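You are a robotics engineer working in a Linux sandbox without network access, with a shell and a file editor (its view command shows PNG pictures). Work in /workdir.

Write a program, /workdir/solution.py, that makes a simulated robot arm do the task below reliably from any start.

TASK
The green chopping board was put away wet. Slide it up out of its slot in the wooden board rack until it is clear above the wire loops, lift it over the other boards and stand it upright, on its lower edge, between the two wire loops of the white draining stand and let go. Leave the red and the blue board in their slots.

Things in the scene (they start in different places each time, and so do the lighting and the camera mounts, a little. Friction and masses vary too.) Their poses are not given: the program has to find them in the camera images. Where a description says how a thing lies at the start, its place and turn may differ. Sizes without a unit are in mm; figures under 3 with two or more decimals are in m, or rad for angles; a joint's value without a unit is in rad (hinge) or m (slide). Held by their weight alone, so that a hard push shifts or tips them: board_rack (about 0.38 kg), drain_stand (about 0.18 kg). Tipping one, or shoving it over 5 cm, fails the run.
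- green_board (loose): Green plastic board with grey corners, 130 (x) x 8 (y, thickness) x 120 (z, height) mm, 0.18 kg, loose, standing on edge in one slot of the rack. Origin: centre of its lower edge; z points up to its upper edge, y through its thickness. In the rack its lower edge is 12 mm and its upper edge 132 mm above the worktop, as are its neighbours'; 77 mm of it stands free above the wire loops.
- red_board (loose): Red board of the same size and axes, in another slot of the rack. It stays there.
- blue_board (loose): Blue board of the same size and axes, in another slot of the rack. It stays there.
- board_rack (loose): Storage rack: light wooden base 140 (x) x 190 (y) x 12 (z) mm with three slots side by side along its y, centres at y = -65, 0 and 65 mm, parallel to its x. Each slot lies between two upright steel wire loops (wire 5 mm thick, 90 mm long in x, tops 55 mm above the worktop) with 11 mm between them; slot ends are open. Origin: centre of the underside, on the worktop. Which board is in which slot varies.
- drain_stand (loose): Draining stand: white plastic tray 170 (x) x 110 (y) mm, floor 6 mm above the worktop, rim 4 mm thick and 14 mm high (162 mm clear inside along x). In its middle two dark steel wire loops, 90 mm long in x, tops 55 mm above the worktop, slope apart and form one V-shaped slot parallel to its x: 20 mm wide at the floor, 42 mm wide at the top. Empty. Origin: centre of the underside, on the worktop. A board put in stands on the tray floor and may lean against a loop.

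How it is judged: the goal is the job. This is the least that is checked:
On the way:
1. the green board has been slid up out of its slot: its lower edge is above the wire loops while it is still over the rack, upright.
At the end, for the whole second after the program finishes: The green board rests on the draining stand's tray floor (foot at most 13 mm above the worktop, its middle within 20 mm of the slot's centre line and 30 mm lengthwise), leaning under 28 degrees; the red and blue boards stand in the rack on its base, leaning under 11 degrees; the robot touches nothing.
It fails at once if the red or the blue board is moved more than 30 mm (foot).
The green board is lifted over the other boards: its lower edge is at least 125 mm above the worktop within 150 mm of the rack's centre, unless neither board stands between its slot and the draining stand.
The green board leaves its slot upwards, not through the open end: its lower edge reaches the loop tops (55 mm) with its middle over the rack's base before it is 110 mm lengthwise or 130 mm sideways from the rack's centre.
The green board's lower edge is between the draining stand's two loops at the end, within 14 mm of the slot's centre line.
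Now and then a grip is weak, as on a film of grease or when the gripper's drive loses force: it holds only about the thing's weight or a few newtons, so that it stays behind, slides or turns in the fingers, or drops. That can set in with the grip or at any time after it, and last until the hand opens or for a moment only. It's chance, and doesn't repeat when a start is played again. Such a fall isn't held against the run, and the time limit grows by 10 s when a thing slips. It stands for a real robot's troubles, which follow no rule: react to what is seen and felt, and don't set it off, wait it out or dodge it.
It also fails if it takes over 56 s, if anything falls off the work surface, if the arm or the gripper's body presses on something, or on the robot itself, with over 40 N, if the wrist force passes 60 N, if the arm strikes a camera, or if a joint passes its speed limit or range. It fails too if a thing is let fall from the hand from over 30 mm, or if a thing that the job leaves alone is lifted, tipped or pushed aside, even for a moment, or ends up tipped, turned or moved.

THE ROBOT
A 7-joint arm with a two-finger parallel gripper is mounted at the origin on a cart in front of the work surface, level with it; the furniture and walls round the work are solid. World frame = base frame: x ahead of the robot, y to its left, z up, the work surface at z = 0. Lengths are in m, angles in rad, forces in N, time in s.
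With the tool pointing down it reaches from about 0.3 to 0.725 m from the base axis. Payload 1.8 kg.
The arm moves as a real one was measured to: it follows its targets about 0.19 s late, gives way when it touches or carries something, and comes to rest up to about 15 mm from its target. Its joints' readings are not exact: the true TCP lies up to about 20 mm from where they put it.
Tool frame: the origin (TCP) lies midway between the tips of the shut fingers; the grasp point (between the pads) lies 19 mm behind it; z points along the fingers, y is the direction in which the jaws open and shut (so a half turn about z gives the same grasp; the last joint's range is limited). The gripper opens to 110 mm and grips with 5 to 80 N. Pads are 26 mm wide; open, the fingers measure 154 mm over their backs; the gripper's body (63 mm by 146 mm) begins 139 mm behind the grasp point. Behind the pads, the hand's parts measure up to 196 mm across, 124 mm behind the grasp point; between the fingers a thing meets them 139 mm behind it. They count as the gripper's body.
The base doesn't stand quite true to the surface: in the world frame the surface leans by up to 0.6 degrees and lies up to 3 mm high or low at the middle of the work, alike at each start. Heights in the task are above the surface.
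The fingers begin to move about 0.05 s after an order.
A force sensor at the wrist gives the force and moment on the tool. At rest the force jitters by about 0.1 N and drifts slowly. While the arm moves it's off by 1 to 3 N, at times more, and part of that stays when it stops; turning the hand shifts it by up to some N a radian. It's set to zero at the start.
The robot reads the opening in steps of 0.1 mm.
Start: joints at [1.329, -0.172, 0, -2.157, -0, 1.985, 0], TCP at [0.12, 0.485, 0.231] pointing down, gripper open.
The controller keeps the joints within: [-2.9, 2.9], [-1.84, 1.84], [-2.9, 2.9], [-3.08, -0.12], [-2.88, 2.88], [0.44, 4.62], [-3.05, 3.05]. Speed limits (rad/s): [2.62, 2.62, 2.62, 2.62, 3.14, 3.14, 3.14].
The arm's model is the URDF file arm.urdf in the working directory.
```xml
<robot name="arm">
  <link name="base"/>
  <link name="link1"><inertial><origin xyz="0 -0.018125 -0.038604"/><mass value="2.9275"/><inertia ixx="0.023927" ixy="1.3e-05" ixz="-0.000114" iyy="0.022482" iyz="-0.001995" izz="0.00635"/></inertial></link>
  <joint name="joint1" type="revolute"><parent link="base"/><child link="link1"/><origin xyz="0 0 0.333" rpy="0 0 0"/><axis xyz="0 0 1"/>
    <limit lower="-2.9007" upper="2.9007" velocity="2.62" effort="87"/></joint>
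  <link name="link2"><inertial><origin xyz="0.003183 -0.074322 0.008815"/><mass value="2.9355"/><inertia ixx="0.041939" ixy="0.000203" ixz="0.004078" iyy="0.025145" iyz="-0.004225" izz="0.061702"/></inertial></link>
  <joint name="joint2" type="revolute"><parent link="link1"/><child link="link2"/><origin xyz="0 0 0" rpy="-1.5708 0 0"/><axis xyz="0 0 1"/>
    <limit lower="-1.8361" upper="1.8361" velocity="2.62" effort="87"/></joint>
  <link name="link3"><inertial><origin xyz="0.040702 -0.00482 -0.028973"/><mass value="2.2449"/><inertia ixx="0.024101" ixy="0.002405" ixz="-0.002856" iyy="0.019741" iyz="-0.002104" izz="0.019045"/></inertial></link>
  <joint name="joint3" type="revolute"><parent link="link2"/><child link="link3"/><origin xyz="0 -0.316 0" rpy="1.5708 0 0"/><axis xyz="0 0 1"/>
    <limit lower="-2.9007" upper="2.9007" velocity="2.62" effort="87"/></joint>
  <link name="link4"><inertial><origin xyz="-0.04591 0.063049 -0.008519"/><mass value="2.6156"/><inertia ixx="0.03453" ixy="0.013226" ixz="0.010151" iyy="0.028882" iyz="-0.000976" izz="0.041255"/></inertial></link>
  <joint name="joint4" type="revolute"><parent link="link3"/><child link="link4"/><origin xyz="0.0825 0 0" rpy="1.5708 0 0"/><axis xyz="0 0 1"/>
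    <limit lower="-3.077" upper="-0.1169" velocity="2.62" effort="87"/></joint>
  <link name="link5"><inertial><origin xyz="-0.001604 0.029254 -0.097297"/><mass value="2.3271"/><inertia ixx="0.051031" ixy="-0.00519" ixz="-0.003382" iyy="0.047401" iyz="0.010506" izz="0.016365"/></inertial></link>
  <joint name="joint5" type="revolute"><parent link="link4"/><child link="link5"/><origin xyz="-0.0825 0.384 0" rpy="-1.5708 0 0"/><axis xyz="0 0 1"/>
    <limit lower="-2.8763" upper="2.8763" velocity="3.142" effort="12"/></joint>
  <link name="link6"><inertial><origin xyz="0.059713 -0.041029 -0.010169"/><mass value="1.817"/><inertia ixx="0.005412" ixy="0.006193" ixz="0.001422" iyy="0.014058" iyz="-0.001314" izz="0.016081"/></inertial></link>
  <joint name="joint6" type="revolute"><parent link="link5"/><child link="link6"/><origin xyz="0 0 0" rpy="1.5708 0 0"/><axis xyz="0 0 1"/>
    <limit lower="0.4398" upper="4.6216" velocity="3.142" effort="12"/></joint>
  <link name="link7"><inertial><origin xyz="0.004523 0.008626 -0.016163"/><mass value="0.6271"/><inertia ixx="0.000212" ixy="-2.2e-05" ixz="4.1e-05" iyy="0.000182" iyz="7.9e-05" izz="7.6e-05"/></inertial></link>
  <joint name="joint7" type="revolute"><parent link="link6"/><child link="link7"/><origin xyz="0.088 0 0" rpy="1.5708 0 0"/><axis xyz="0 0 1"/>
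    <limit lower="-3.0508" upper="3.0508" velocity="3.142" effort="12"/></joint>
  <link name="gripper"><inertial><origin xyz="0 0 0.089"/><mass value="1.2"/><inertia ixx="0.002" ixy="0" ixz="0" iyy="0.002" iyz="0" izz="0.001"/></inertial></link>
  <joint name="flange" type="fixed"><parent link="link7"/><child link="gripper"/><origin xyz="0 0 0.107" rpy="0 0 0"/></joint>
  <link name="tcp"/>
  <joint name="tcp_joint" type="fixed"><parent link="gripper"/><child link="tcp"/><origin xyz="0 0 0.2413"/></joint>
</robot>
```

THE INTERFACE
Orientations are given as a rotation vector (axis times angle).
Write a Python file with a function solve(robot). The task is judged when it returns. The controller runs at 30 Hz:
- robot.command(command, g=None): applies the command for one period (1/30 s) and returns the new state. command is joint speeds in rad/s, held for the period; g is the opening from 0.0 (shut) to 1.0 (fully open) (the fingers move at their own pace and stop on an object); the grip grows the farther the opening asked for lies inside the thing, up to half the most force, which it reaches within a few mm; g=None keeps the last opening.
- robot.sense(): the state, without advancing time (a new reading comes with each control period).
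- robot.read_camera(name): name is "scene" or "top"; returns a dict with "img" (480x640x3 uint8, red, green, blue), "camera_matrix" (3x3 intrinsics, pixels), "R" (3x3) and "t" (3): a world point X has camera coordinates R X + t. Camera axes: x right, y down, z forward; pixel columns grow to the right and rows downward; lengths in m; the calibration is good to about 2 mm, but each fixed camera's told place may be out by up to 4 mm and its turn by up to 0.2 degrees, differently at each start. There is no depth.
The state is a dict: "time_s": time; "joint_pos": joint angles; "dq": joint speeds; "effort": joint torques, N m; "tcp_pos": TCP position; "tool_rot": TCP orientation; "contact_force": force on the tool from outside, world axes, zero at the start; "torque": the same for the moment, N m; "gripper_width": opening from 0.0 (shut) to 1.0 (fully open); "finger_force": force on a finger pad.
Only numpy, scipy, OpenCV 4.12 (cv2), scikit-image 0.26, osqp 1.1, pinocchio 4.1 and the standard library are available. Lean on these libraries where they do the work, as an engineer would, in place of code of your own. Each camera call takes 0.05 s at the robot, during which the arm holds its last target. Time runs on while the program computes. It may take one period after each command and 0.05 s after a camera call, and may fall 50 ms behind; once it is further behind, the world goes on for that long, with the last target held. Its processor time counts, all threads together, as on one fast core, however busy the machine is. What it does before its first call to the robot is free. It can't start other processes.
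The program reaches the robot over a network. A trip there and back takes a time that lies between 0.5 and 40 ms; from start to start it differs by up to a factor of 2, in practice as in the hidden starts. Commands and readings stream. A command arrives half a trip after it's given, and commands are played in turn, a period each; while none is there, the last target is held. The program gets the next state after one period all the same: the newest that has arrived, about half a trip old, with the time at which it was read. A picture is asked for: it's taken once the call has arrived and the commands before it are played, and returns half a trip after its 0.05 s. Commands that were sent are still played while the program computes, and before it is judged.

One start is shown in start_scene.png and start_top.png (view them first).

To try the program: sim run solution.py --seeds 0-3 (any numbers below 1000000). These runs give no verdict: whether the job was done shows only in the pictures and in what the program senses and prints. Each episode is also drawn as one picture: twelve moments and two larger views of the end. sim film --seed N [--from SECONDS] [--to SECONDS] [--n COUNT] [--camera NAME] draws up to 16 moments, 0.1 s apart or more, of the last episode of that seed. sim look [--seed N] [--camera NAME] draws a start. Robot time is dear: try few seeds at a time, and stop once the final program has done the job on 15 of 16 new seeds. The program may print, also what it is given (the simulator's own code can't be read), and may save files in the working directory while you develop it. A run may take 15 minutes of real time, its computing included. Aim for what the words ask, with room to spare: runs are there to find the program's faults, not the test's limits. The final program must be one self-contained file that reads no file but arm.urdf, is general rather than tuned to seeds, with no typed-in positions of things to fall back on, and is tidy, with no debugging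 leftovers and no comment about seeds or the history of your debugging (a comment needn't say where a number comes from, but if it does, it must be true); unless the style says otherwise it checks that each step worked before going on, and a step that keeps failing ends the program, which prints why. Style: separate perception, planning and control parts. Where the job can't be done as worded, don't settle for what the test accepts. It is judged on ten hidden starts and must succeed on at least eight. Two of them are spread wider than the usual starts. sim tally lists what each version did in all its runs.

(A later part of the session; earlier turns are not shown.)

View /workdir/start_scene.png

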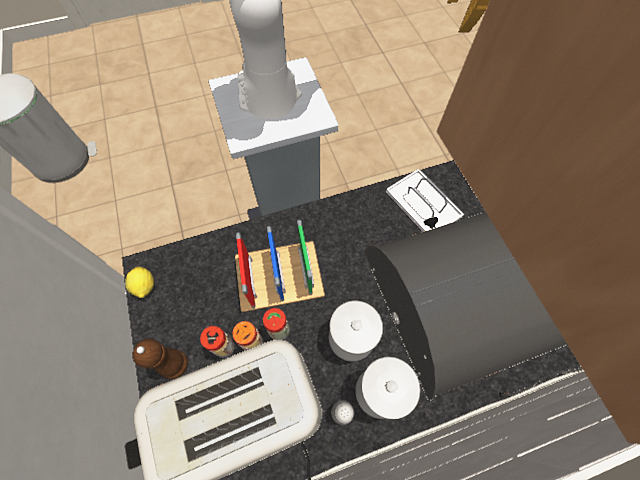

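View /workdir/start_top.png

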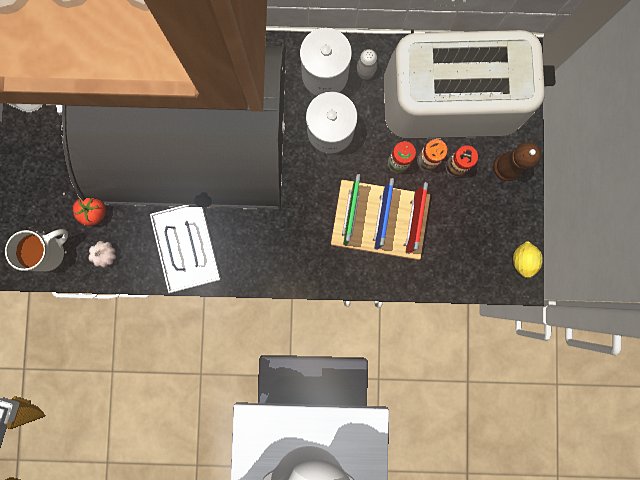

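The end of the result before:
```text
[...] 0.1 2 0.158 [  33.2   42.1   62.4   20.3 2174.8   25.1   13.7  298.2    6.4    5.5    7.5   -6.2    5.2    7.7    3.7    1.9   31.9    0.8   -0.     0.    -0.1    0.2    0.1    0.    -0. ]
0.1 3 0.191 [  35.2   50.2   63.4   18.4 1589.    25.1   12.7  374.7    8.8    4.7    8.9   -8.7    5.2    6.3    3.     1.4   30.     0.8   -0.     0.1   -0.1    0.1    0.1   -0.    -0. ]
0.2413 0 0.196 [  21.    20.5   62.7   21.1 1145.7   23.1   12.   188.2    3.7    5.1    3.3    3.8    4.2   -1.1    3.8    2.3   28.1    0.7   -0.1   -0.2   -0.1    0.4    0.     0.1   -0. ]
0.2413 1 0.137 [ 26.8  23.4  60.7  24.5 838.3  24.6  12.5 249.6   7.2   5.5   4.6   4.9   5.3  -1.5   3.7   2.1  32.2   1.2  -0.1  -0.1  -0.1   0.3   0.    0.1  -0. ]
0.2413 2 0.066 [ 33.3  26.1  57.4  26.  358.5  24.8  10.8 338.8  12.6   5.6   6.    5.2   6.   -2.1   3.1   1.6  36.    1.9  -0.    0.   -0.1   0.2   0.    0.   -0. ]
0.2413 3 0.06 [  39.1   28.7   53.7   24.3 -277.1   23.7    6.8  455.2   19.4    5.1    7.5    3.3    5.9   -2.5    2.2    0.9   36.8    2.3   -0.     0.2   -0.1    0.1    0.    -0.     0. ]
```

```bash
cd /workdir; cat > mock.py <<'E'
"""Own rough model of the arm (fitted to the logged run) for tuning the outer loop offline."""
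import pickle,numpy as np,pinocchio as pin
m=pin.buildModelFromUrdf('arm.urdf');D=m.createData();G=m.getFrameId('gripper');F=m.getFrameId('tcp')
Kq=np.array([40,30,50,25,35,25,10.]);Dq=np.array([4,6,5,5,3,2,1.]);Kx=np.array([400]*3+[15]*3);Dx=np.array([37]*3+[2]*3)
class Mock:
    def __init__(s,fr=(.55,.6,.45,.95,.5,.58,.38),bias=(0,0,0,.7,0,0,0),arm=.1):
        s.q=np.array([1.329,-.1729,0,-2.1591,0,1.9851,0]);s.v=np.zeros(7);s.T=[s.q.copy()]*4;s.t=0;s.fr=np.array(fr);s.b=np.array(bias);s.arm=arm
    def sense(s):
        pin.framesForwardKinematics(m,D,s.q)
        return dict(time_s=s.t,joint_pos=s.q.copy(),dq=s.v.copy(),tcp_pos=D.oMf[F].translation.copy(),contact_force=np.zeros(3),torque=np.zeros(3),gripper_width=1,finger_force=0)
    def command(s,v,g=None):
        s.T.append(s.T[-1]+np.array(v)/30);h=1/180
        for k in range(6):
            T=s.T[-4] if k<3 else s.T[-3]
            J=pin.computeFrameJacobian(m,D,s.q,G,pin.LOCAL_WORLD_ALIGNED).copy()
            B=np.diag(Dq)+J.T*Dx@J
            tau=(np.diag(Kq)+J.T*Kx@J)@(T-s.q)-s.b
            M=pin.crba(m,D,s.q)+s.arm*np.eye(7);A=M/h+B;r=M@s.v/h+tau;v=s.v.copy()
            for it in range(12):
                for j in range(7):
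                    x=r[j]-A[j]@v+A[j,j]*v[j];v[j]=np.sign(x)*max(abs(x)-s.fr[j],0)/A[j,j]
            s.v=v;s.q=s.q+h*v
        s.t+=1/30;return s.sense()
if __name__=='__main__':
    log,_=pickle.load(open('data/e1.pkl','rb'));r=Mock()
    e=np.array([r.command((q-r.T[-1])*30)['joint_pos']-s['joint_pos'] for x,q,s in log]);print(e.std(0).round(4),e[130:340].std(0).round(4))
    for j in range(7):
        tau=np.array([(s['effort']-pin.computeGeneralizedGravity(m,D,s['joint_pos']))[j] for x,q,s in log]);v=np.array([s['dq'][j] for x,q,s in log])
        print(j,tau[v>.015].mean(),tau[v<-.015].mean())
E
python3 mock.py 2>/dev/null
cat > /tmp/tune.py <<'E'
import sys;sys.path.insert(0,'.')
from mock import *
from exp1 import ik,Rd,fk
def run(kp,ki,ff,kf,sc=1):
    r=Mock();r.fr*=sc;s=r.sense();q=s['joint_pos'].copy();cur=np.r_[s['tcp_pos'],1.329];H=[q]*9;I=np.zeros(7);T=q.copy();sg=np.zeros(7);out=[];qe=q.copy()
    for x,dur in (([.46,.22,.13,0],2),([.5,-.18,.17,.3],2),([.503,-.172,.15,.3],.6),([.503,-.172,.07,.3],1.3),([.503,-.172,.25,.3],2),([.46,.22,.25,0],2),([.46,.22,.14,0],1.3),([.457,.224,.14,0],.5),([.457,.224,.06,0],2)):
        x=np.array(x);N=int(dur*30);E=[]
        for i in range(1,N+21):
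            u=min(i/N,1);p=cur+(x-cur)*u**3*(10-15*u+6*u*u);n=ik(q,p[:3],Rd(p[3]));d=n-q;q=n;H.append(q)
            qe=qe+(H[-4]-qe)*.27
            e=qe-s['joint_pos']
            J=pin.computeFrameJacobian(m,D,q,G,pin.LOCAL_WORLD_ALIGNED);K=np.diag(Kq)+J.T*Kx@J
            sg=np.clip(sg+d/.001+kf*e/30,-1,1)
            I=np.clip(I+ki*np.clip(e,-.005,.005)/30,-.04,.04)
            t=q+kp*e+I+ff*np.linalg.solve(K,sg*np.array([.55,.6,.45,.95,.5,.58,.38]))
            s=r.command((t-T)*30);T=t
            a=x[:3]-cur[:3];a/=np.linalg.norm(a);ee=s['tcp_pos']-x[:3];E.append(np.linalg.norm(ee-a*(a@ee)))
        out.append('%.1f/%.1f'%(max(E)*1e3,np.linalg.norm(ee)*1e3));cur=x
    print(kp,ki,ff,kf,sc,*out)
for a in((0,0,0,0),(.7,3,0,0),(1,5,0,0),(.7,3,.8,0),(.5,2,.8,200),(.5,2,.8,500),(1,3,.8,200),(1,3,.8,200,.6),(1,3,.8,200,1.5),(.7,3,.8,0,.6),(.7,3,.8,0,1.5)):run(*a)
E
python3 /tmp/tune.py
```

```text
[0.0148 0.0074 0.0059 0.0054 0.     0.0046 0.0104] [0.0021 0.0007 0.0013 0.0005 0.     0.0012 0.    ]
0 0.8912881117987742 -0.8571485346570985
1 0.2568389042607385 -1.8701888924020358
2 1.535246802397085 -1.934136442916936
3 1.7604145525616541 -0.08301652164686824
4 nan nan
5 0.6339449286526185 -0.5900589025563802
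6 0.4151694136402936 -0.401632949424597
0 0 0 0 1 13.5/8.4 7.9/3.6 5.5/5.4 5.4/3.8 3.8/4.0 10.8/6.7 6.4/3.7 3.6/3.2 3.8/4.2
0.7 3 0 0 1 8.0/3.5 9.7/1.2 2.4/1.2 2.7/0.4 3.0/1.6 7.7/0.3 2.6/2.8 2.8/0.6 1.3/0.2
1 5 0 0 1 6.8/1.7 9.1/1.4 3.4/1.5 1.9/0.1 3.3/0.7 6.2/1.5 2.0/0.6 0.7/0.8 1.1/0.2
0.7 3 0.8 0 1 4.8/0.8 5.0/0.7 1.7/0.9 1.7/0.4 1.5/0.2 3.2/1.0 1.5/0.5 1.1/1.4 1.1/0.2
0.5 2 0.8 200 1 5.7/0.8 5.7/0.8 1.7/1.2 1.0/0.8 1.4/1.2 3.8/1.7 1.3/0.6 1.7/1.4 0.9/0.3
0.5 2 0.8 500 1 5.7/0.8 5.7/0.7 1.7/1.0 1.2/0.6 1.2/0.7 3.8/1.1 1.0/0.3 0.9/1.3 1.1/0.3
1 3 0.8 200 1 3.7/0.4 3.7/0.6 1.7/1.2 2.1/0.8 1.1/0.2 2.4/0.9 1.1/0.4 0.4/0.3 0.4/0.0
1 3 0.8 200 0.6 2.4/0.5 3.3/0.6 2.4/0.4 1.4/0.4 2.0/0.1 3.3/0.5 1.8/0.3 0.8/0.8 1.4/0.2
1 3 0.8 200 1.5 5.8/1.6 7.2/0.3 2.4/1.4 1.8/0.8 2.5/0.4 6.6/0.8 1.4/0.5 0.9/1.0 0.9/0.1
0.7 3 0.8 0 0.6 3.4/0.8 4.2/1.0 3.4/2.1 2.2/0.5 1.6/0.1 3.5/0.6 1.6/0.7 1.3/1.3 2.0/0.2
0.7 3 0.8 0 1.5 6.9/1.6 7.8/0.6 2.9/2.1 2.1/0.8 2.1/0.3 9.3/1.6 5.0/0.7 0.9/0.9 0.5/0.3
```

```bash
cd /workdir; cat > exp2.py <<'E'
import numpy as np, pickle, pinocchio as pin, os
m=pin.buildModelFromUrdf('arm.urdf');D=m.createData();F=m.getFrameId('tcp');G=m.getFrameId('gripper')
Kq=np.array([40,30,50,25,35,25,10.]);Kx=np.array([400]*3+[15]*3)
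def fk(q):
    pin.framesForwardKinematics(m,D,q);return D.oMf[F].copy()
def Rd(y,t):
    return pin.exp3(np.array([0,-t,0.]))@pin.exp3(np.array([0,0.,y]))@np.diag([1.,-1,-1])
def ik(q,p,R):
    q=q.copy()
    for i in range(4):
        T=fk(q);J=pin.computeFrameJacobian(m,D,q,F,pin.LOCAL_WORLD_ALIGNED)
        e=np.r_[p-T.translation,pin.log3(R@T.rotation.T)]
        k=[0,1,3,4,5,6];q[k]+=np.linalg.solve(J[:,k],e)
    return q
def solve(robot):
    s=robot.sense();q=s['joint_pos'].copy();cur=np.r_[s['tcp_pos'],1.329,0];log=[];pics=[]
    H=[q]*9;I=np.zeros(7);T=q.copy();sg=np.zeros(7);qe=q.copy()
    def step(x,g=None):
        nonlocal q,qe,sg,I,T,s
        n=ik(q,x[:3],Rd(*x[3:]));d=n-q;q=n;H.append(q)
        qe=qe+(H[-4]-qe)*.27;e=qe-s['joint_pos']
        J=pin.computeFrameJacobian(m,D,q,G,pin.LOCAL_WORLD_ALIGNED);K=np.diag(Kq)+J.T*Kx@J
        sg=np.clip(sg+d/.001+200*e/30,-1,1)
        I=np.clip(I+3*np.clip(e,-.005,.005)/30,-.04,.04)
        t=q+.8*e+I+.8*np.linalg.solve(K,sg*np.array([.55,.6,.45,.95,.5,.58,.38]))
        s=robot.command((t-T)*30,g);T=t;log.append((x.copy(),q.copy(),s,t))
    def go(x,T,g=None,w=18):
        nonlocal cur
        x=np.array(x);N=int(T*30)
        for i in range(1,N+1):
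            u=i/N;step(cur+(x-cur)*u**3*(10-15*u+6*u*u),g)
        cur=x
        for i in range(w):step(x)
        print(x,np.round((s['tcp_pos']-x[:3])*1000,1),np.round((s['joint_pos']-q)*1000,1),np.round(s['contact_force'],2),np.abs(s['dq']).max().round(3));snap()
    def snap(): pics.append(({n:robot.read_camera(n) for n in('scene','top')},robot.sense()))
    snap()
    go([.46,.22,.16,0,0],2,0)
    go([.48,.05,.16,0,.45],1.5)
    go([.48,.05,.16,0,.45],.2,.6)
    go([.5,-.1,.2,0,.45],1.2,0)
    go([.5,-.18,.17,0,0],1.2,.36)
    go([.5,-.18,.17,0,0],.1,0)
    if not os.path.exists('data/e2_0.pkl'):
        go([.6,-.16,.42,0,.6],2,.4)
        go([.6,-.16,.42,-1.57,.6],2,0)
        go([.6,-.16,.42,-.8,.6],1.2,.6)
    go([.47,-.25,.2,0.3,0],2,.36)
    go([.46,.22,.2,0,0],2,0)
    n=sum(f.startswith('e2_') for f in os.listdir('data'))
    pickle.dump((log,pics),open(f'data/e2_{n}.pkl','wb'))
E
sim run exp2.py --seeds 4; sim run exp2.py --seeds 7; sim run exp2.py --seeds 8;cat > /tmp/v.py <<'E'
import pickle,numpy as np,cv2
log,pics=pickle.load(open('data/e2_0.pkl','rb'))
r=[]
for i,n in((2,'scene'),(2,'top'),(3,'top'),(7,'scene'),(8,'scene'),(9,'scene'),(7,'top'),(8,'top'),(9,'top')):
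    d,s=pics[i]
    c=d[n];p=c['camera_matrix']@(c['R']@(s['tcp_pos']+[-.02,0,.04])+c['t']);p=p[:2]/p[2]
    im=cv2.resize(cv2.getRectSubPix(c['img'],(141,141),tuple(np.round(p))),None,fx=4,fy=4,interpolation=0);r.append(im)
cv2.imwrite('/tmp/b.png',np.vstack([np.hstack(r[:3]),np.hstack(r[3:6]),np.hstack(r[6:])])[...,::-1])
E
python3 /tmp/v.py
```

View /tmp/b.png

```text
seed 4: ran (25.09 s)
  peaks (forces smoothed over 0.04 s; joint_speed as a share of its limit): {'wrist_N': 1.59, 'joint_speed': 0.47}
  printed:
    [0.46 0.22 0.16 0.   0.  ] [ 0.3  0.6 -0.9] [-4.8  2.1  5.8 -0.1 -0.   2.8  8.5] [0.22 2.56 0.15] 0.001
    [0.48 0.05 0.16 0.   0.45] [-1.7 -0.5  0.5] [-2.7 -9.5  3.2 -8.  -5.1  1.8 -0.9] [-0.05  2.52 -0.71] 0.015
    [0.48 0.05 0.16 0.   0.45] [ 0.7 -0.2  0.6] [-2.7  0.1  2.7  0.4 -0.7  1.8 -0.9] [-0.12  2.47 -0.82] 0.012
    [ 0.5  -0.1   0.2   0.    0.45] [2.4 0.8 0.6] [-1.6  7.   4.8  7.5  2.3 -1.  -2. ] [ 0.71  2.45 -0.67] 0.008
    [ 0.5  -0.18  0.17  0.    0.  ] [ 2.3 -1.5  1.1] [ 0.   7.7 -1.7 12.5  1.1 -6.   1.5] [ 0.55  2.27 -0.05] 0.002
    [ 0.5  -0.18  0.17  0.    0.  ] [-0.7  0.1  1.3] [-0.  -1.1 -0.4  2.6  0.2 -6.   1.5] [0.14 2.38 0.16] 0.008
    [ 0.6  -0.16  0.42  0.    0.6 ] [-0.6 -0.   2.3] [-0.8 -5.7  0.7 -2.9  0.2  2.6 -1.3] [-0.12  2.65 -0.93] 0.002
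    [ 0.6  -0.16  0.42 -1.57  0.6 ] [0.2 0.5 0.1] [-0.2  0.2  0.7  0.1  1.2  0.1  5.3] [2.08 2.56 0.77] 0.002
    [ 0.6  -0.16  0.42 -0.8   0.6 ] [0.1 0.  0.1] [-0.2  0.2 -0.   0.1  1.2  0.1 -1.1] [ 1.21  3.1  -0.25] 0.002
    [ 0.47 -0.25  0.2   0.3   0.  ] [ 0.  -1.2 -1.7] [ 0.2  8.8 -1.3  7.1 -1.8 -4.1 -8.4] [0.02 2.02 0.14] 0.003
    [0.46 0.22 0.2  0.   0.  ] [ 1.1 -1.  -0.3] [ 4.   2.8 -5.9  2.5 -1.8 -0.6  3.3] [ 0.23  2.32 -0.19] 0.004
seed 4 drawn, picture: /workdir/pics/film_9_4.png
1 run
seed 7: ran (17.78 s)
  peaks (forces smoothed over 0.04 s; joint_speed as a share of its limit): {'wrist_N': 1.62, 'joint_speed': 0.4}
  printed:
    [0.46 0.22 0.16 0.   0.  ] [ 0.6  0.4 -1.1] [-6.1  2.7  6.5 -0.   0.   3.4  8.8] [-0.35 -1.52 -0.02] 0.002
    [0.48 0.05 0.16 0.   0.45] [-1.9 -0.9  0.4] [ -4.5 -10.1   4.5  -9.1  -4.4   2.6  -1.7] [-0.83 -1.64  0.62] 0.015
    [0.48 0.05 0.16 0.   0.45] [ 0.6 -1.3  0.3] [-4.5 -0.   2.1 -0.6 -1.1  2.6 -1.7] [-1.01 -1.76  0.28] 0.003
    [ 0.5  -0.1   0.2   0.    0.45] [2.3 0.9 0.5] [-1.1  7.2  4.2  8.1  1.4 -2.5 -1.5] [-0.93 -1.51  0.34] 0.014
    [ 0.5  -0.18  0.17  0.    0.  ] [ 2.1 -1.7  1.2] [ 0.2  7.5 -2.3 12.7  1.1 -6.7  2.5] [-0.11 -1.73  0.18] 0.014
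    [ 0.5  -0.18  0.17  0.    0.  ] [-0.6  0.2  0.8] [ 0.2 -0.1 -0.3  2.7 -0.  -5.5  2.5] [-0.44 -1.79  0.05] 0.022
    [ 0.47 -0.25  0.2   0.3   0.  ] [-0.3 -0.3  0.4] [-0.8 -0.7  0.2  0.2 -0.2 -0.8 -5.7] [-0.14 -1.34  0.02] 0.003
    [0.46 0.22 0.2  0.   0.  ] [ 0.6 -1.2  0.4] [ 3.8 -0.5 -6.6  0.3 -0.2 -0.5  5.8] [-0.33 -1.7  -0.07] 0.003
seed 7 drawn, picture: /workdir/pics/film_10_7.png
1 run
seed 8: ran (17.75 s)
  peaks (forces smoothed over 0.04 s; joint_speed as a share of its limit): {'wrist_N': 1.62, 'joint_speed': 0.4}
  printed:
    [0.46 0.22 0.16 0.   0.  ] [ 0.6  0.4 -1.1] [-6.1  2.8  6.5 -0.   0.   3.4  8.8] [-1.22  3.58 -0.05] 0.004
    [0.48 0.05 0.16 0.   0.45] [-1.9 -0.9  0.4] [ -4.6 -10.1   4.5  -9.1  -4.4   2.6  -1.7] [-1.26  3.76 -1.28] 0.015
    [0.48 0.05 0.16 0.   0.45] [ 0.6 -1.3  0.3] [-4.5  0.   2.1 -0.6 -1.1  2.6 -1.7] [-1.14  3.36 -1.22] 0.004
    [ 0.5  -0.1   0.2   0.    0.45] [2.3 0.9 0.5] [-1.1  7.2  4.2  8.1  1.4 -2.5 -1.5] [-1.11  3.31 -1.24] 0.016
    [ 0.5  -0.18  0.17  0.    0.  ] [ 2.1 -1.7  1.2] [ 0.2  7.5 -2.3 12.7  1.1 -6.7  2.5] [-0.81  3.7   0.02] 0.016
    [ 0.5  -0.18  0.17  0.    0.  ] [-0.6  0.1  0.8] [ 0.2 -0.3 -0.3  2.6 -0.  -5.5  2.5] [-0.87  3.4   0.05] 0.021
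    [ 0.47 -0.25  0.2   0.3   0.  ] [-0.3 -0.3  0.3] [-0.8 -0.6  0.2  0.2 -0.1 -0.8 -5.7] [-0.97  2.81 -0.36] 0.003
    [0.46 0.22 0.2  0.   0.  ] [ 0.6 -1.2  0.4] [ 3.8 -0.6 -6.6  0.3 -0.1 -0.5  5.8] [-1.03  3.57 -0.21] 0.003
seed 8 drawn, picture: /workdir/pics/film_11_8.png
1 run
```

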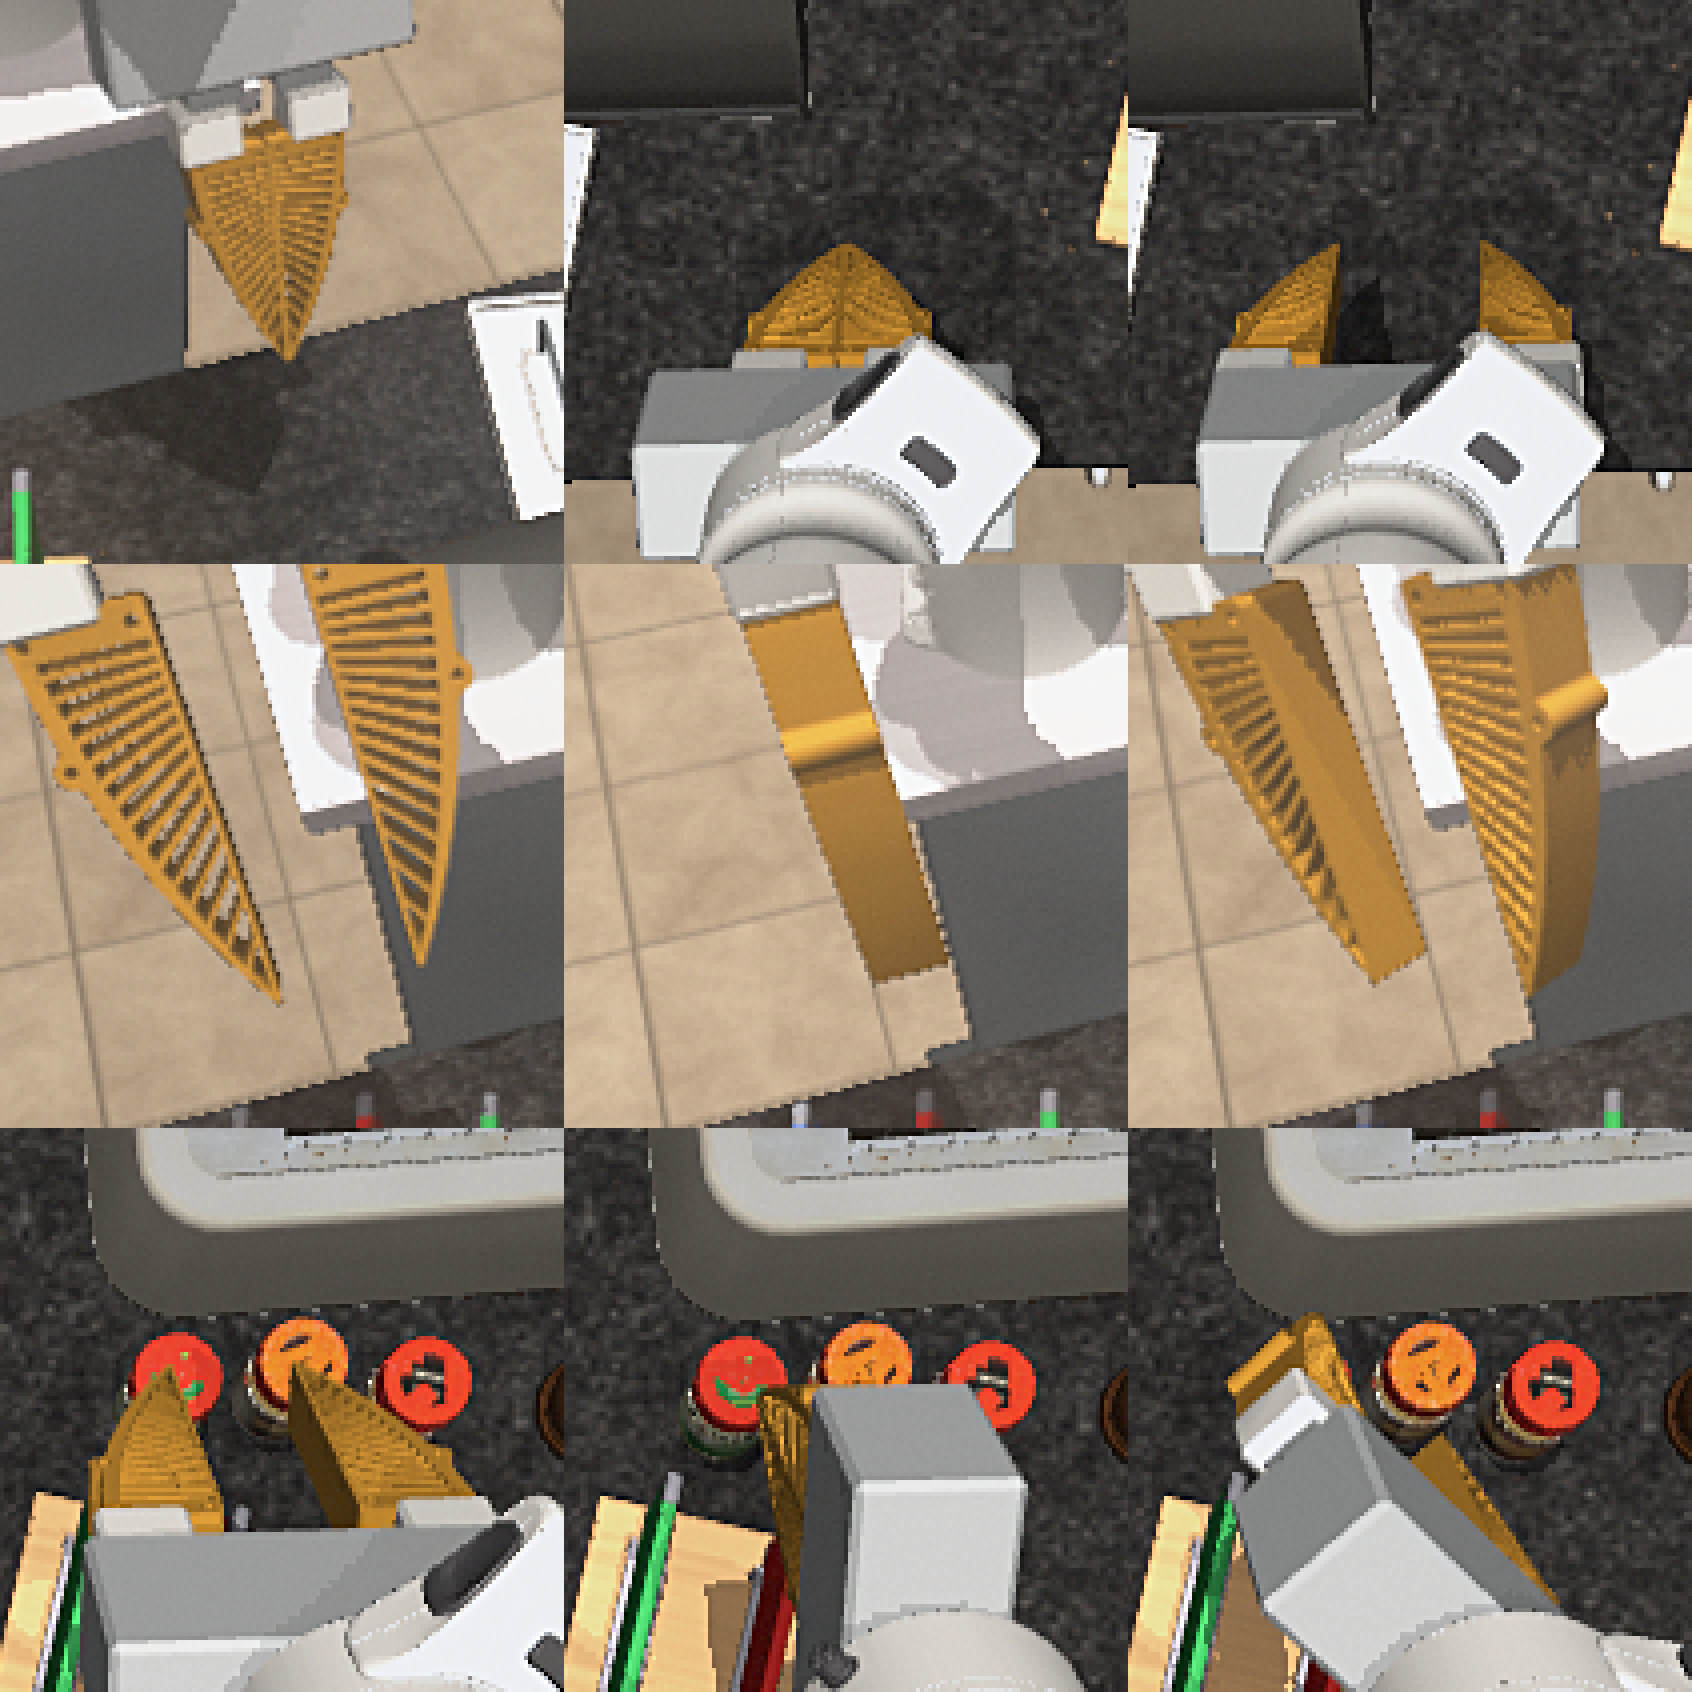

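```bash
cd /workdir; cat > /tmp/fing.py <<'E'
import sys;sys.path.insert(0,'.')
import pickle,numpy as np,cv2,pinocchio as pin
from exp2 import fk
from scipy.optimize import least_squares
from scipy import ndimage
from skimage.measure import find_contours
np.set_printoptions(precision=2,suppress=True,linewidth=200)
def proj(c,X):
    p=(X@c['R'].T+c['t'])@c['camera_matrix'].T;return p[...,:2]/p[...,2:]
def mask(img):
    h,s,v=cv2.split(cv2.cvtColor(img,cv2.COLOR_RGB2HSV));return (h>=15)&(h<=23)&(s>140)&(v>45)
def sd(P,V):
    H=V[cv2.convexHull(V.astype(np.float32),returnPoints=False)[:,0]];e=np.roll(H,-1,0)-H;n=np.c_[e[:,1],-e[:,0]];n/=np.linalg.norm(n,axis=1)[:,None]
    return (P@n.T-(H*n).sum(1)).max(1)
Dp=np.array([0,20,40,60,80,115])/1e3
def fingers(w,th,z0=0):
    return [np.array([[x,s*(w/2+k*t),z0-d] for x in(-.013,.013) for d,t in zip(Dp,th) for k in ((0,1) if d in(0,.115) else (1,))]) for s in(-1,1)]
th0=np.array([1.5,11,19,26,32,39])/1e3
tiles=[]
for e in range(3):
  log,pics=pickle.load(open(f'data/e2_{e}.pkl','rb'));obs=[];big=[]
  for i,(d,s) in enumerate(pics):
    if i==0:continue
    T=fk(s['joint_pos']);w=s['gripper_width']*.11
    for n,c in d.items():
        if n=='top' and i not in(2,3,4):continue
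        M=ndimage.binary_fill_holes(mask(c['img']));P=np.vstack(find_contours(M.astype(float),.5))[:,::-1]
        def res(x,P,th=th0,T=T,w=w,c=c):
            R=T.rotation@pin.exp3(x[3:6]);return np.min([sd(P,proj(c,V@R.T+T.translation+x[:3])) for V in fingers(w,th)],0)
        x=np.zeros(6);P=P[res(x,P)<16]
        for sc in(5,1.5,.6):
            if sc<2:
                a,b=proj(c,np.array([T.translation+x[:3],T.translation+x[:3]-.075*T.rotation[:,2]]));P=P[(P-b)@(a-b)>0]
            x=least_squares(lambda x:np.r_[res(x,P),x/([.01]*3+[.006]*3)],x,loss='cauchy',f_scale=sc,x_scale=.01).x
        r=res(x,P);print(e,i,n,x*1e3,len(P),np.mean(abs(r)<1).round(2),np.median(r).round(2))
        obs.append((c,s['joint_pos'],proj(c,T.translation+x[:3]),n));big.append((res,x,P))
        if e==0 and i in(7,9) or i==3 and n=='scene':
            y=least_squares(lambda y:np.r_[res(y,P,y[6:]),(y[:6]-x)/.002,(y[6:]-th0)/.005],np.r_[x,th0],loss='cauchy',f_scale=.6,x_scale=.01).x;print('  prof',y*1e3)
        if i in (1,2,5):
            im=cv2.resize(c['img'],None,fx=4,fy=4,interpolation=0)
            for p in P:cv2.circle(im,tuple((p*4+2).astype(int)),1,(0,255,255))
            tiles.append(cv2.getRectSubPix(im,(400,400),tuple(obs[-1][2]*4-[0,80])))
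  def rr(y):
    return np.concatenate([(proj(c,fk(q+y[:7]).translation+(y[7:10] if n=='top' else y[10:]))-p)/.4 for c,q,p,n in obs]+[y[:7]/.01,y[7:]/.003])
  y=least_squares(rr,np.zeros(13),x_scale=.01).x;print('offs',y*1e3,'\nres px',rr(y)[:-13]*.4)
cv2.imwrite('/tmp/b.png',np.vstack([np.hstack(tiles[i:i+4]) for i in(0,4,8)])[...,::-1])
E
python3 /tmp/fing.py
```

View /tmp/b.png

```text
0 1 scene [-13.12   1.02   3.6  -52.3   -0.79   0.89] 134 0.59 -0.05
0 2 scene [-0.66 -5.2   5.18 -0.08 -1.33 -0.24] 102 0.95 0.04
0 2 top [-12.64   1.     0.04   1.59 -91.82  -0.14] 101 0.82 -0.04
0 3 scene [12.83 -9.16 28.29 38.82 -2.54  0.48] 222 0.75 -0.06
  prof [12.54 -9.21 28.37 38.7  -2.68  0.48  0.48 10.01 19.53 26.09 33.55 39.  ]
0 3 top [  -8.88    9.58 -102.36   78.45 -190.77   -0.77] 166 0.64 -0.37
0 4 scene [  -3.98    4.33    1.57   33.8  -160.16    0.02] 113 0.98 -0.0
0 4 top [-11.62   8.09  -0.94  -0.54 -73.94   0.16] 105 0.79 -0.02
0 5 scene [  8.9    9.49  24.19   0.76 -41.06  -0.86] 184 0.84 -0.07
0 6 scene [ -5.09   9.21   1.54   0.24 -66.03  -0.39] 96 0.94 -0.02
0 7 scene [  -1.24    8.11   -2.04   24.82 -172.58   -0.23] 352 0.98 0.02
  prof [  -1.24    8.12   -2.19   25.05 -172.6    -0.21    0.31   11.11   19.59   26.     31.11   40.05]
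0 8 scene [-19.51   8.17 -27.09   0.07 -34.84  -0.76] 203 0.83 -0.06
0 9 scene [ -3.85   8.16  -4.7   31.8   -9.58 -15.82] 790 0.44 -0.41
  prof [ -3.63   8.12  -4.74  31.71  -9.49 -15.79   0.12  10.38  19.04  26.    34.06  39.  ]
0 10 scene [ 15.03  15.16  29.23  34.22 -45.64   0.02] 167 0.96 -0.02
0 11 scene [-3.31 -4.73 12.66 39.92 -1.46  0.78] 120 0.78 -0.0
offs [ -2.43   2.52   8.59  -5.01  20.33 -17.63  -0.    -4.61   1.74   1.3   -0.05  -1.86   5.4 ] 
res px [ 0.07  1.37  0.36 -1.07 -0.52  0.09 -0.7  -0.28  1.03  0.15  0.17  0.15 -0.44 -0.38  0.34 -0.03 -0.05  0.06  0.17 -0.28 -0.22 -0.42  0.22  0.08 -0.24  0.63 -0.17  0.26]
1 1 scene [-159.13  166.15 -209.46  346.48  -21.82  362.79] 304 0.36 -0.92
1 2 scene [ -0.14   1.88   1.79  53.63  -0.47 301.42] 166 0.65 -0.21
1 2 top [ -7.46   0.73   0.11   3.19 -76.97  -0.39] 101 0.82 -0.02
1 3 scene [  3.93  -3.16   6.7    1.15 175.7    0.04] 212 0.63 -0.21
  prof [  3.96  -3.09   7.01   1.23 175.7    0.09   2.3   10.64  19.    26.    35.7   39.  ]
1 3 top [  -4.34    7.28  -90.52   80.16 -183.39  -12.66] 168 0.61 -0.35
1 4 scene [ 94.72 -11.35 154.79  14.47  -0.43   0.05] 115 0.98 0.01
1 4 top [  -3.54   -0.46  -61.46  -19.25 -153.56  254.84] 114 0.7 0.09
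1 5 scene [13.8  11.88 27.36 -0.75 -0.82 -0.96] 289 0.55 -0.28
1 6 scene [ -3.18  12.81   1.8   13.58 -60.79  -0.23] 100 0.83 0.04
1 7 scene [ 34.03  22.04  40.19  33.96 402.84  76.11] 626 0.3 -0.51
1 8 scene [ -74.77   74.65 -102.03  112.54  254.56  575.76] 449 0.34 -1.13
offs [-19.55 -15.39  23.46  -1.51  42.56 -10.08  -0.    -6.95   2.05   0.97   1.02   1.79  -0.82] 
res px [-3.91  4.7  -0.28 -0.22 -0.44  0.15  1.12 -1.14  0.85 -0.09 -0.04  0.18 -0.34 -0.27  1.82  0.72  1.35  1.67 -2.46 -2.06  2.19 -3.62]
2 1 scene [ -4.62   0.91   3.34   0.78   0.54 226.45] 124 0.66 -0.06
2 2 scene [ 3.96 -2.97  0.04 -2.22 -1.52 -0.05] 102 0.97 0.03
2 2 top [ -31.38  -20.51  202.86    0.41 -386.4    -0.34] 205 0.36 -0.13
2 3 scene [ 4.97 -1.82  2.67 34.18 -2.5  49.62] 241 0.78 -0.05
  prof [ 4.43 -1.78  2.94 34.04 -2.59 49.61  0.71 10.53 19.04 26.   34.74 39.  ]
2 3 top [ 34.98  -6.58   0.07  -0.11 889.49   0.07] 15 1.0 0.0
2 4 scene [   1.01    6.15   -1.01   25.28 -161.8     0.03] 110 0.98 0.03
2 4 top [  14.99   26.01 -139.85  284.68    1.11   -0.36] 102 0.52 -0.38
2 5 scene [ 15.86  11.68  26.68   6.25 -32.11  -0.8 ] 187 0.81 -0.04
2 6 scene [  0.92  11.28   0.07   1.35 -57.42  -0.38] 94 0.87 -0.01
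2 7 scene [ 19.49  17.54  28.03  30.57 -45.53   0.01] 172 0.95 -0.01
2 8 scene [ -6.15   3.32   2.61  -0.21   0.44 314.26] 211 0.38 -0.38
offs [-21.32  25.78  32.4   29.78  12.79 -83.03  -0.    19.91   3.48 -25.06  19.44  -2.44  16.79] 
res px [ -0.15  -0.53  -1.21   0.77  -6.36 -13.79  -1.9    1.22  -1.83  16.35   3.01   1.48   8.09  -1.88   0.55  -1.18   0.2   -1.15  -0.3   -0.61  -0.68  -0.27]
```

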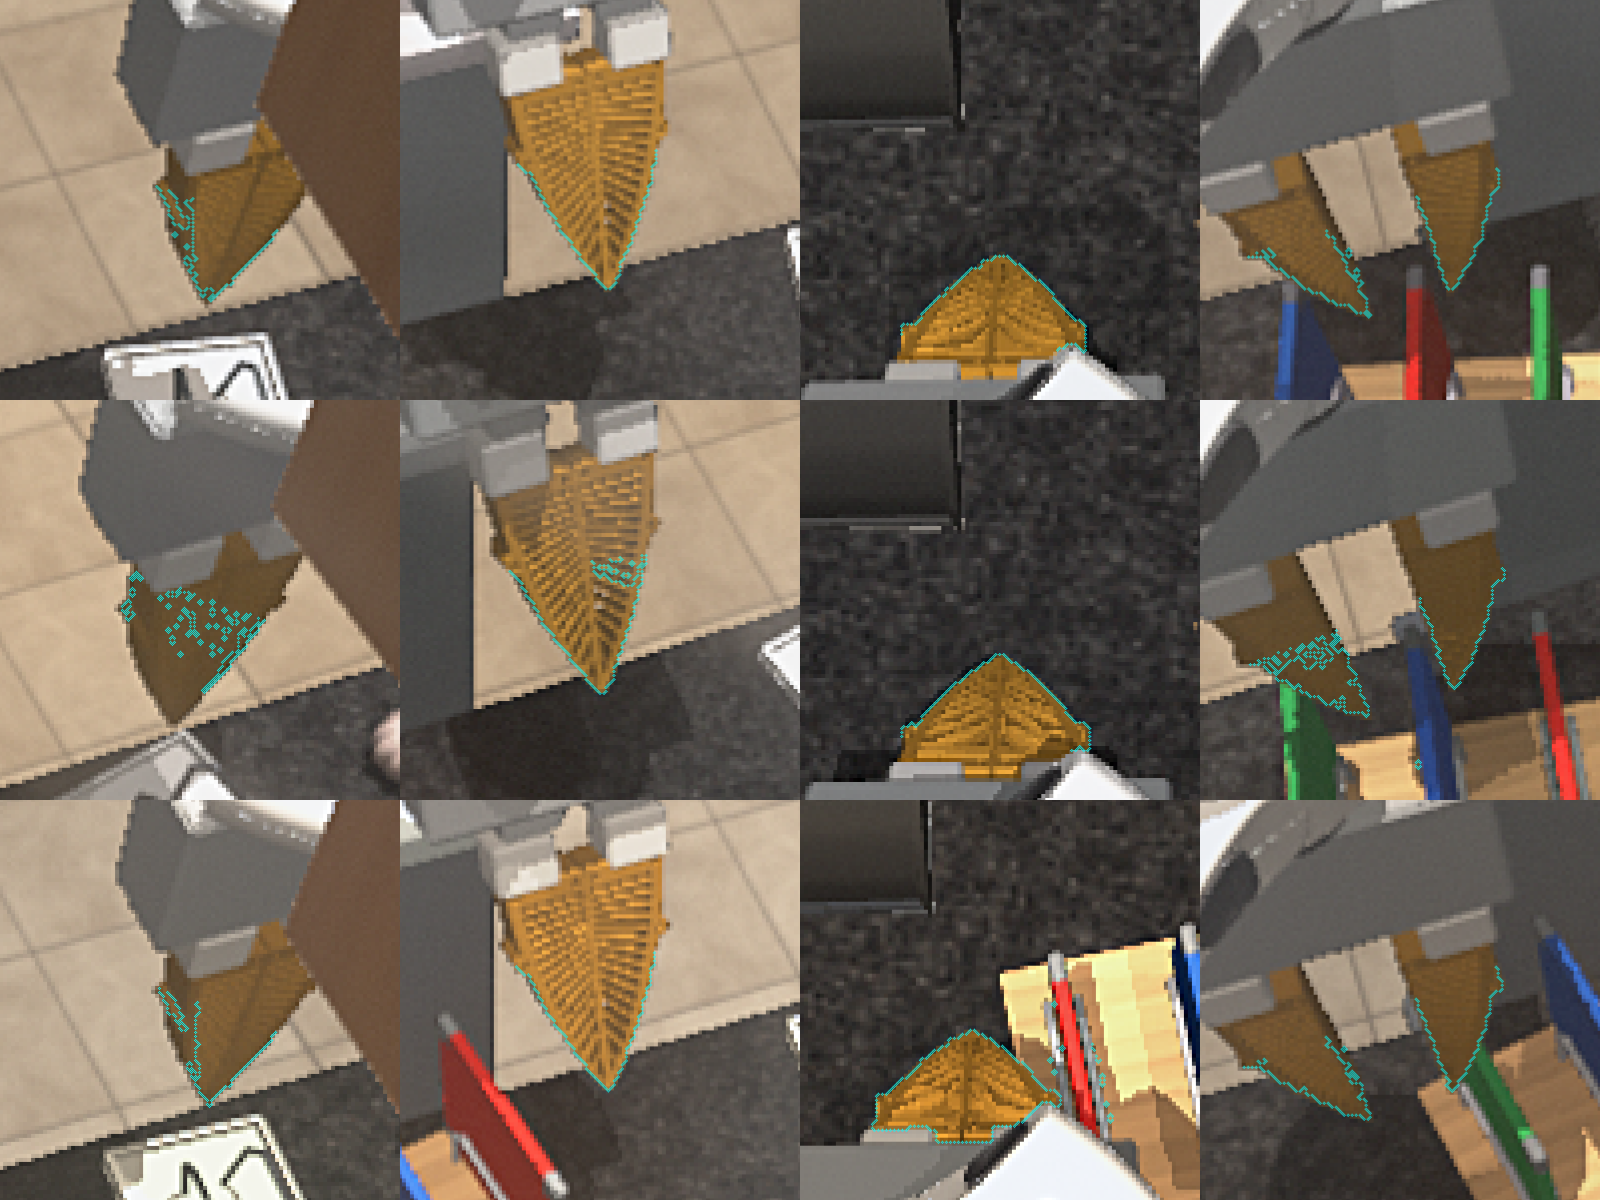

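```bash
cd /workdir; for s in $(seq 7 30); do sim look --seed $s --camera top; done | awk '{print $2}' > /tmp/l.txt; python3 - <<'E'
import cv2,numpy as np,pickle
I=[cv2.imread(f.strip())[110:320,90:560] for f in open('/tmp/l.txt')]
for i,m in enumerate(I):I[i]=cv2.putText(m.copy(),str(i+7),(5,25),0,.8,(0,255,255),2)
cv2.imwrite('/tmp/a.png',np.vstack([np.hstack(I[i:i+4]) for i in range(0,24,4)]))
rows=[]
for e in range(3):
  log,pics=pickle.load(open(f'data/e2_{e}.pkl','rb'));r=[]
  for i in(1,5):
    d,s=pics[i];c=d['scene'];p=c['camera_matrix']@(c['R']@(s['tcp_pos']+[0,0,.03])+c['t']);p=p[:2]/p[2]
    im=cv2.getRectSubPix(c['img'],(91,91),tuple(np.round(p)));h=cv2.cvtColor(im,cv2.COLOR_RGB2HSV)
    if i==1:print(e,h[35,20:75:4].T)
    for x in(im[...,::-1],cv2.applyColorMap(h[...,1],cv2.COLORMAP_JET)):r.append(cv2.resize(x,None,fx=3,fy=3,interpolation=0))
  rows.append(np.hstack(r))
cv2.imwrite('/tmp/b.png',np.vstack(rows))
E
```

View /tmp/a.png

View /tmp/b.png

```text
0 [[ 17  17  17  15  16  18  17  17  17  17  16  14  17  15]
 [ 65  63  65  90 138 152 157 146 145 159  61  62  69  69]
 [188 194 189  88 102 121 130 103 109 114 192 148 180 170]]
1 [[ 17  17  17  18  17  17  18  17  18  18  16  17  17  17]
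 [ 68  69  69 129 134 129 134 139 138 135 144  70  69  70]
 [210 206 203  73 101 103  99  99  96  98  90 201 201 200]]
2 [[ 16  16  18  17  17  16  16  17  16  16  16  16  16  16]
 [ 52  54  54  64 143 148 146 150 130 142 136  55  60  57]
 [202 199 194 127 125 133 131 129 106 115 114 181 184 187]]
```

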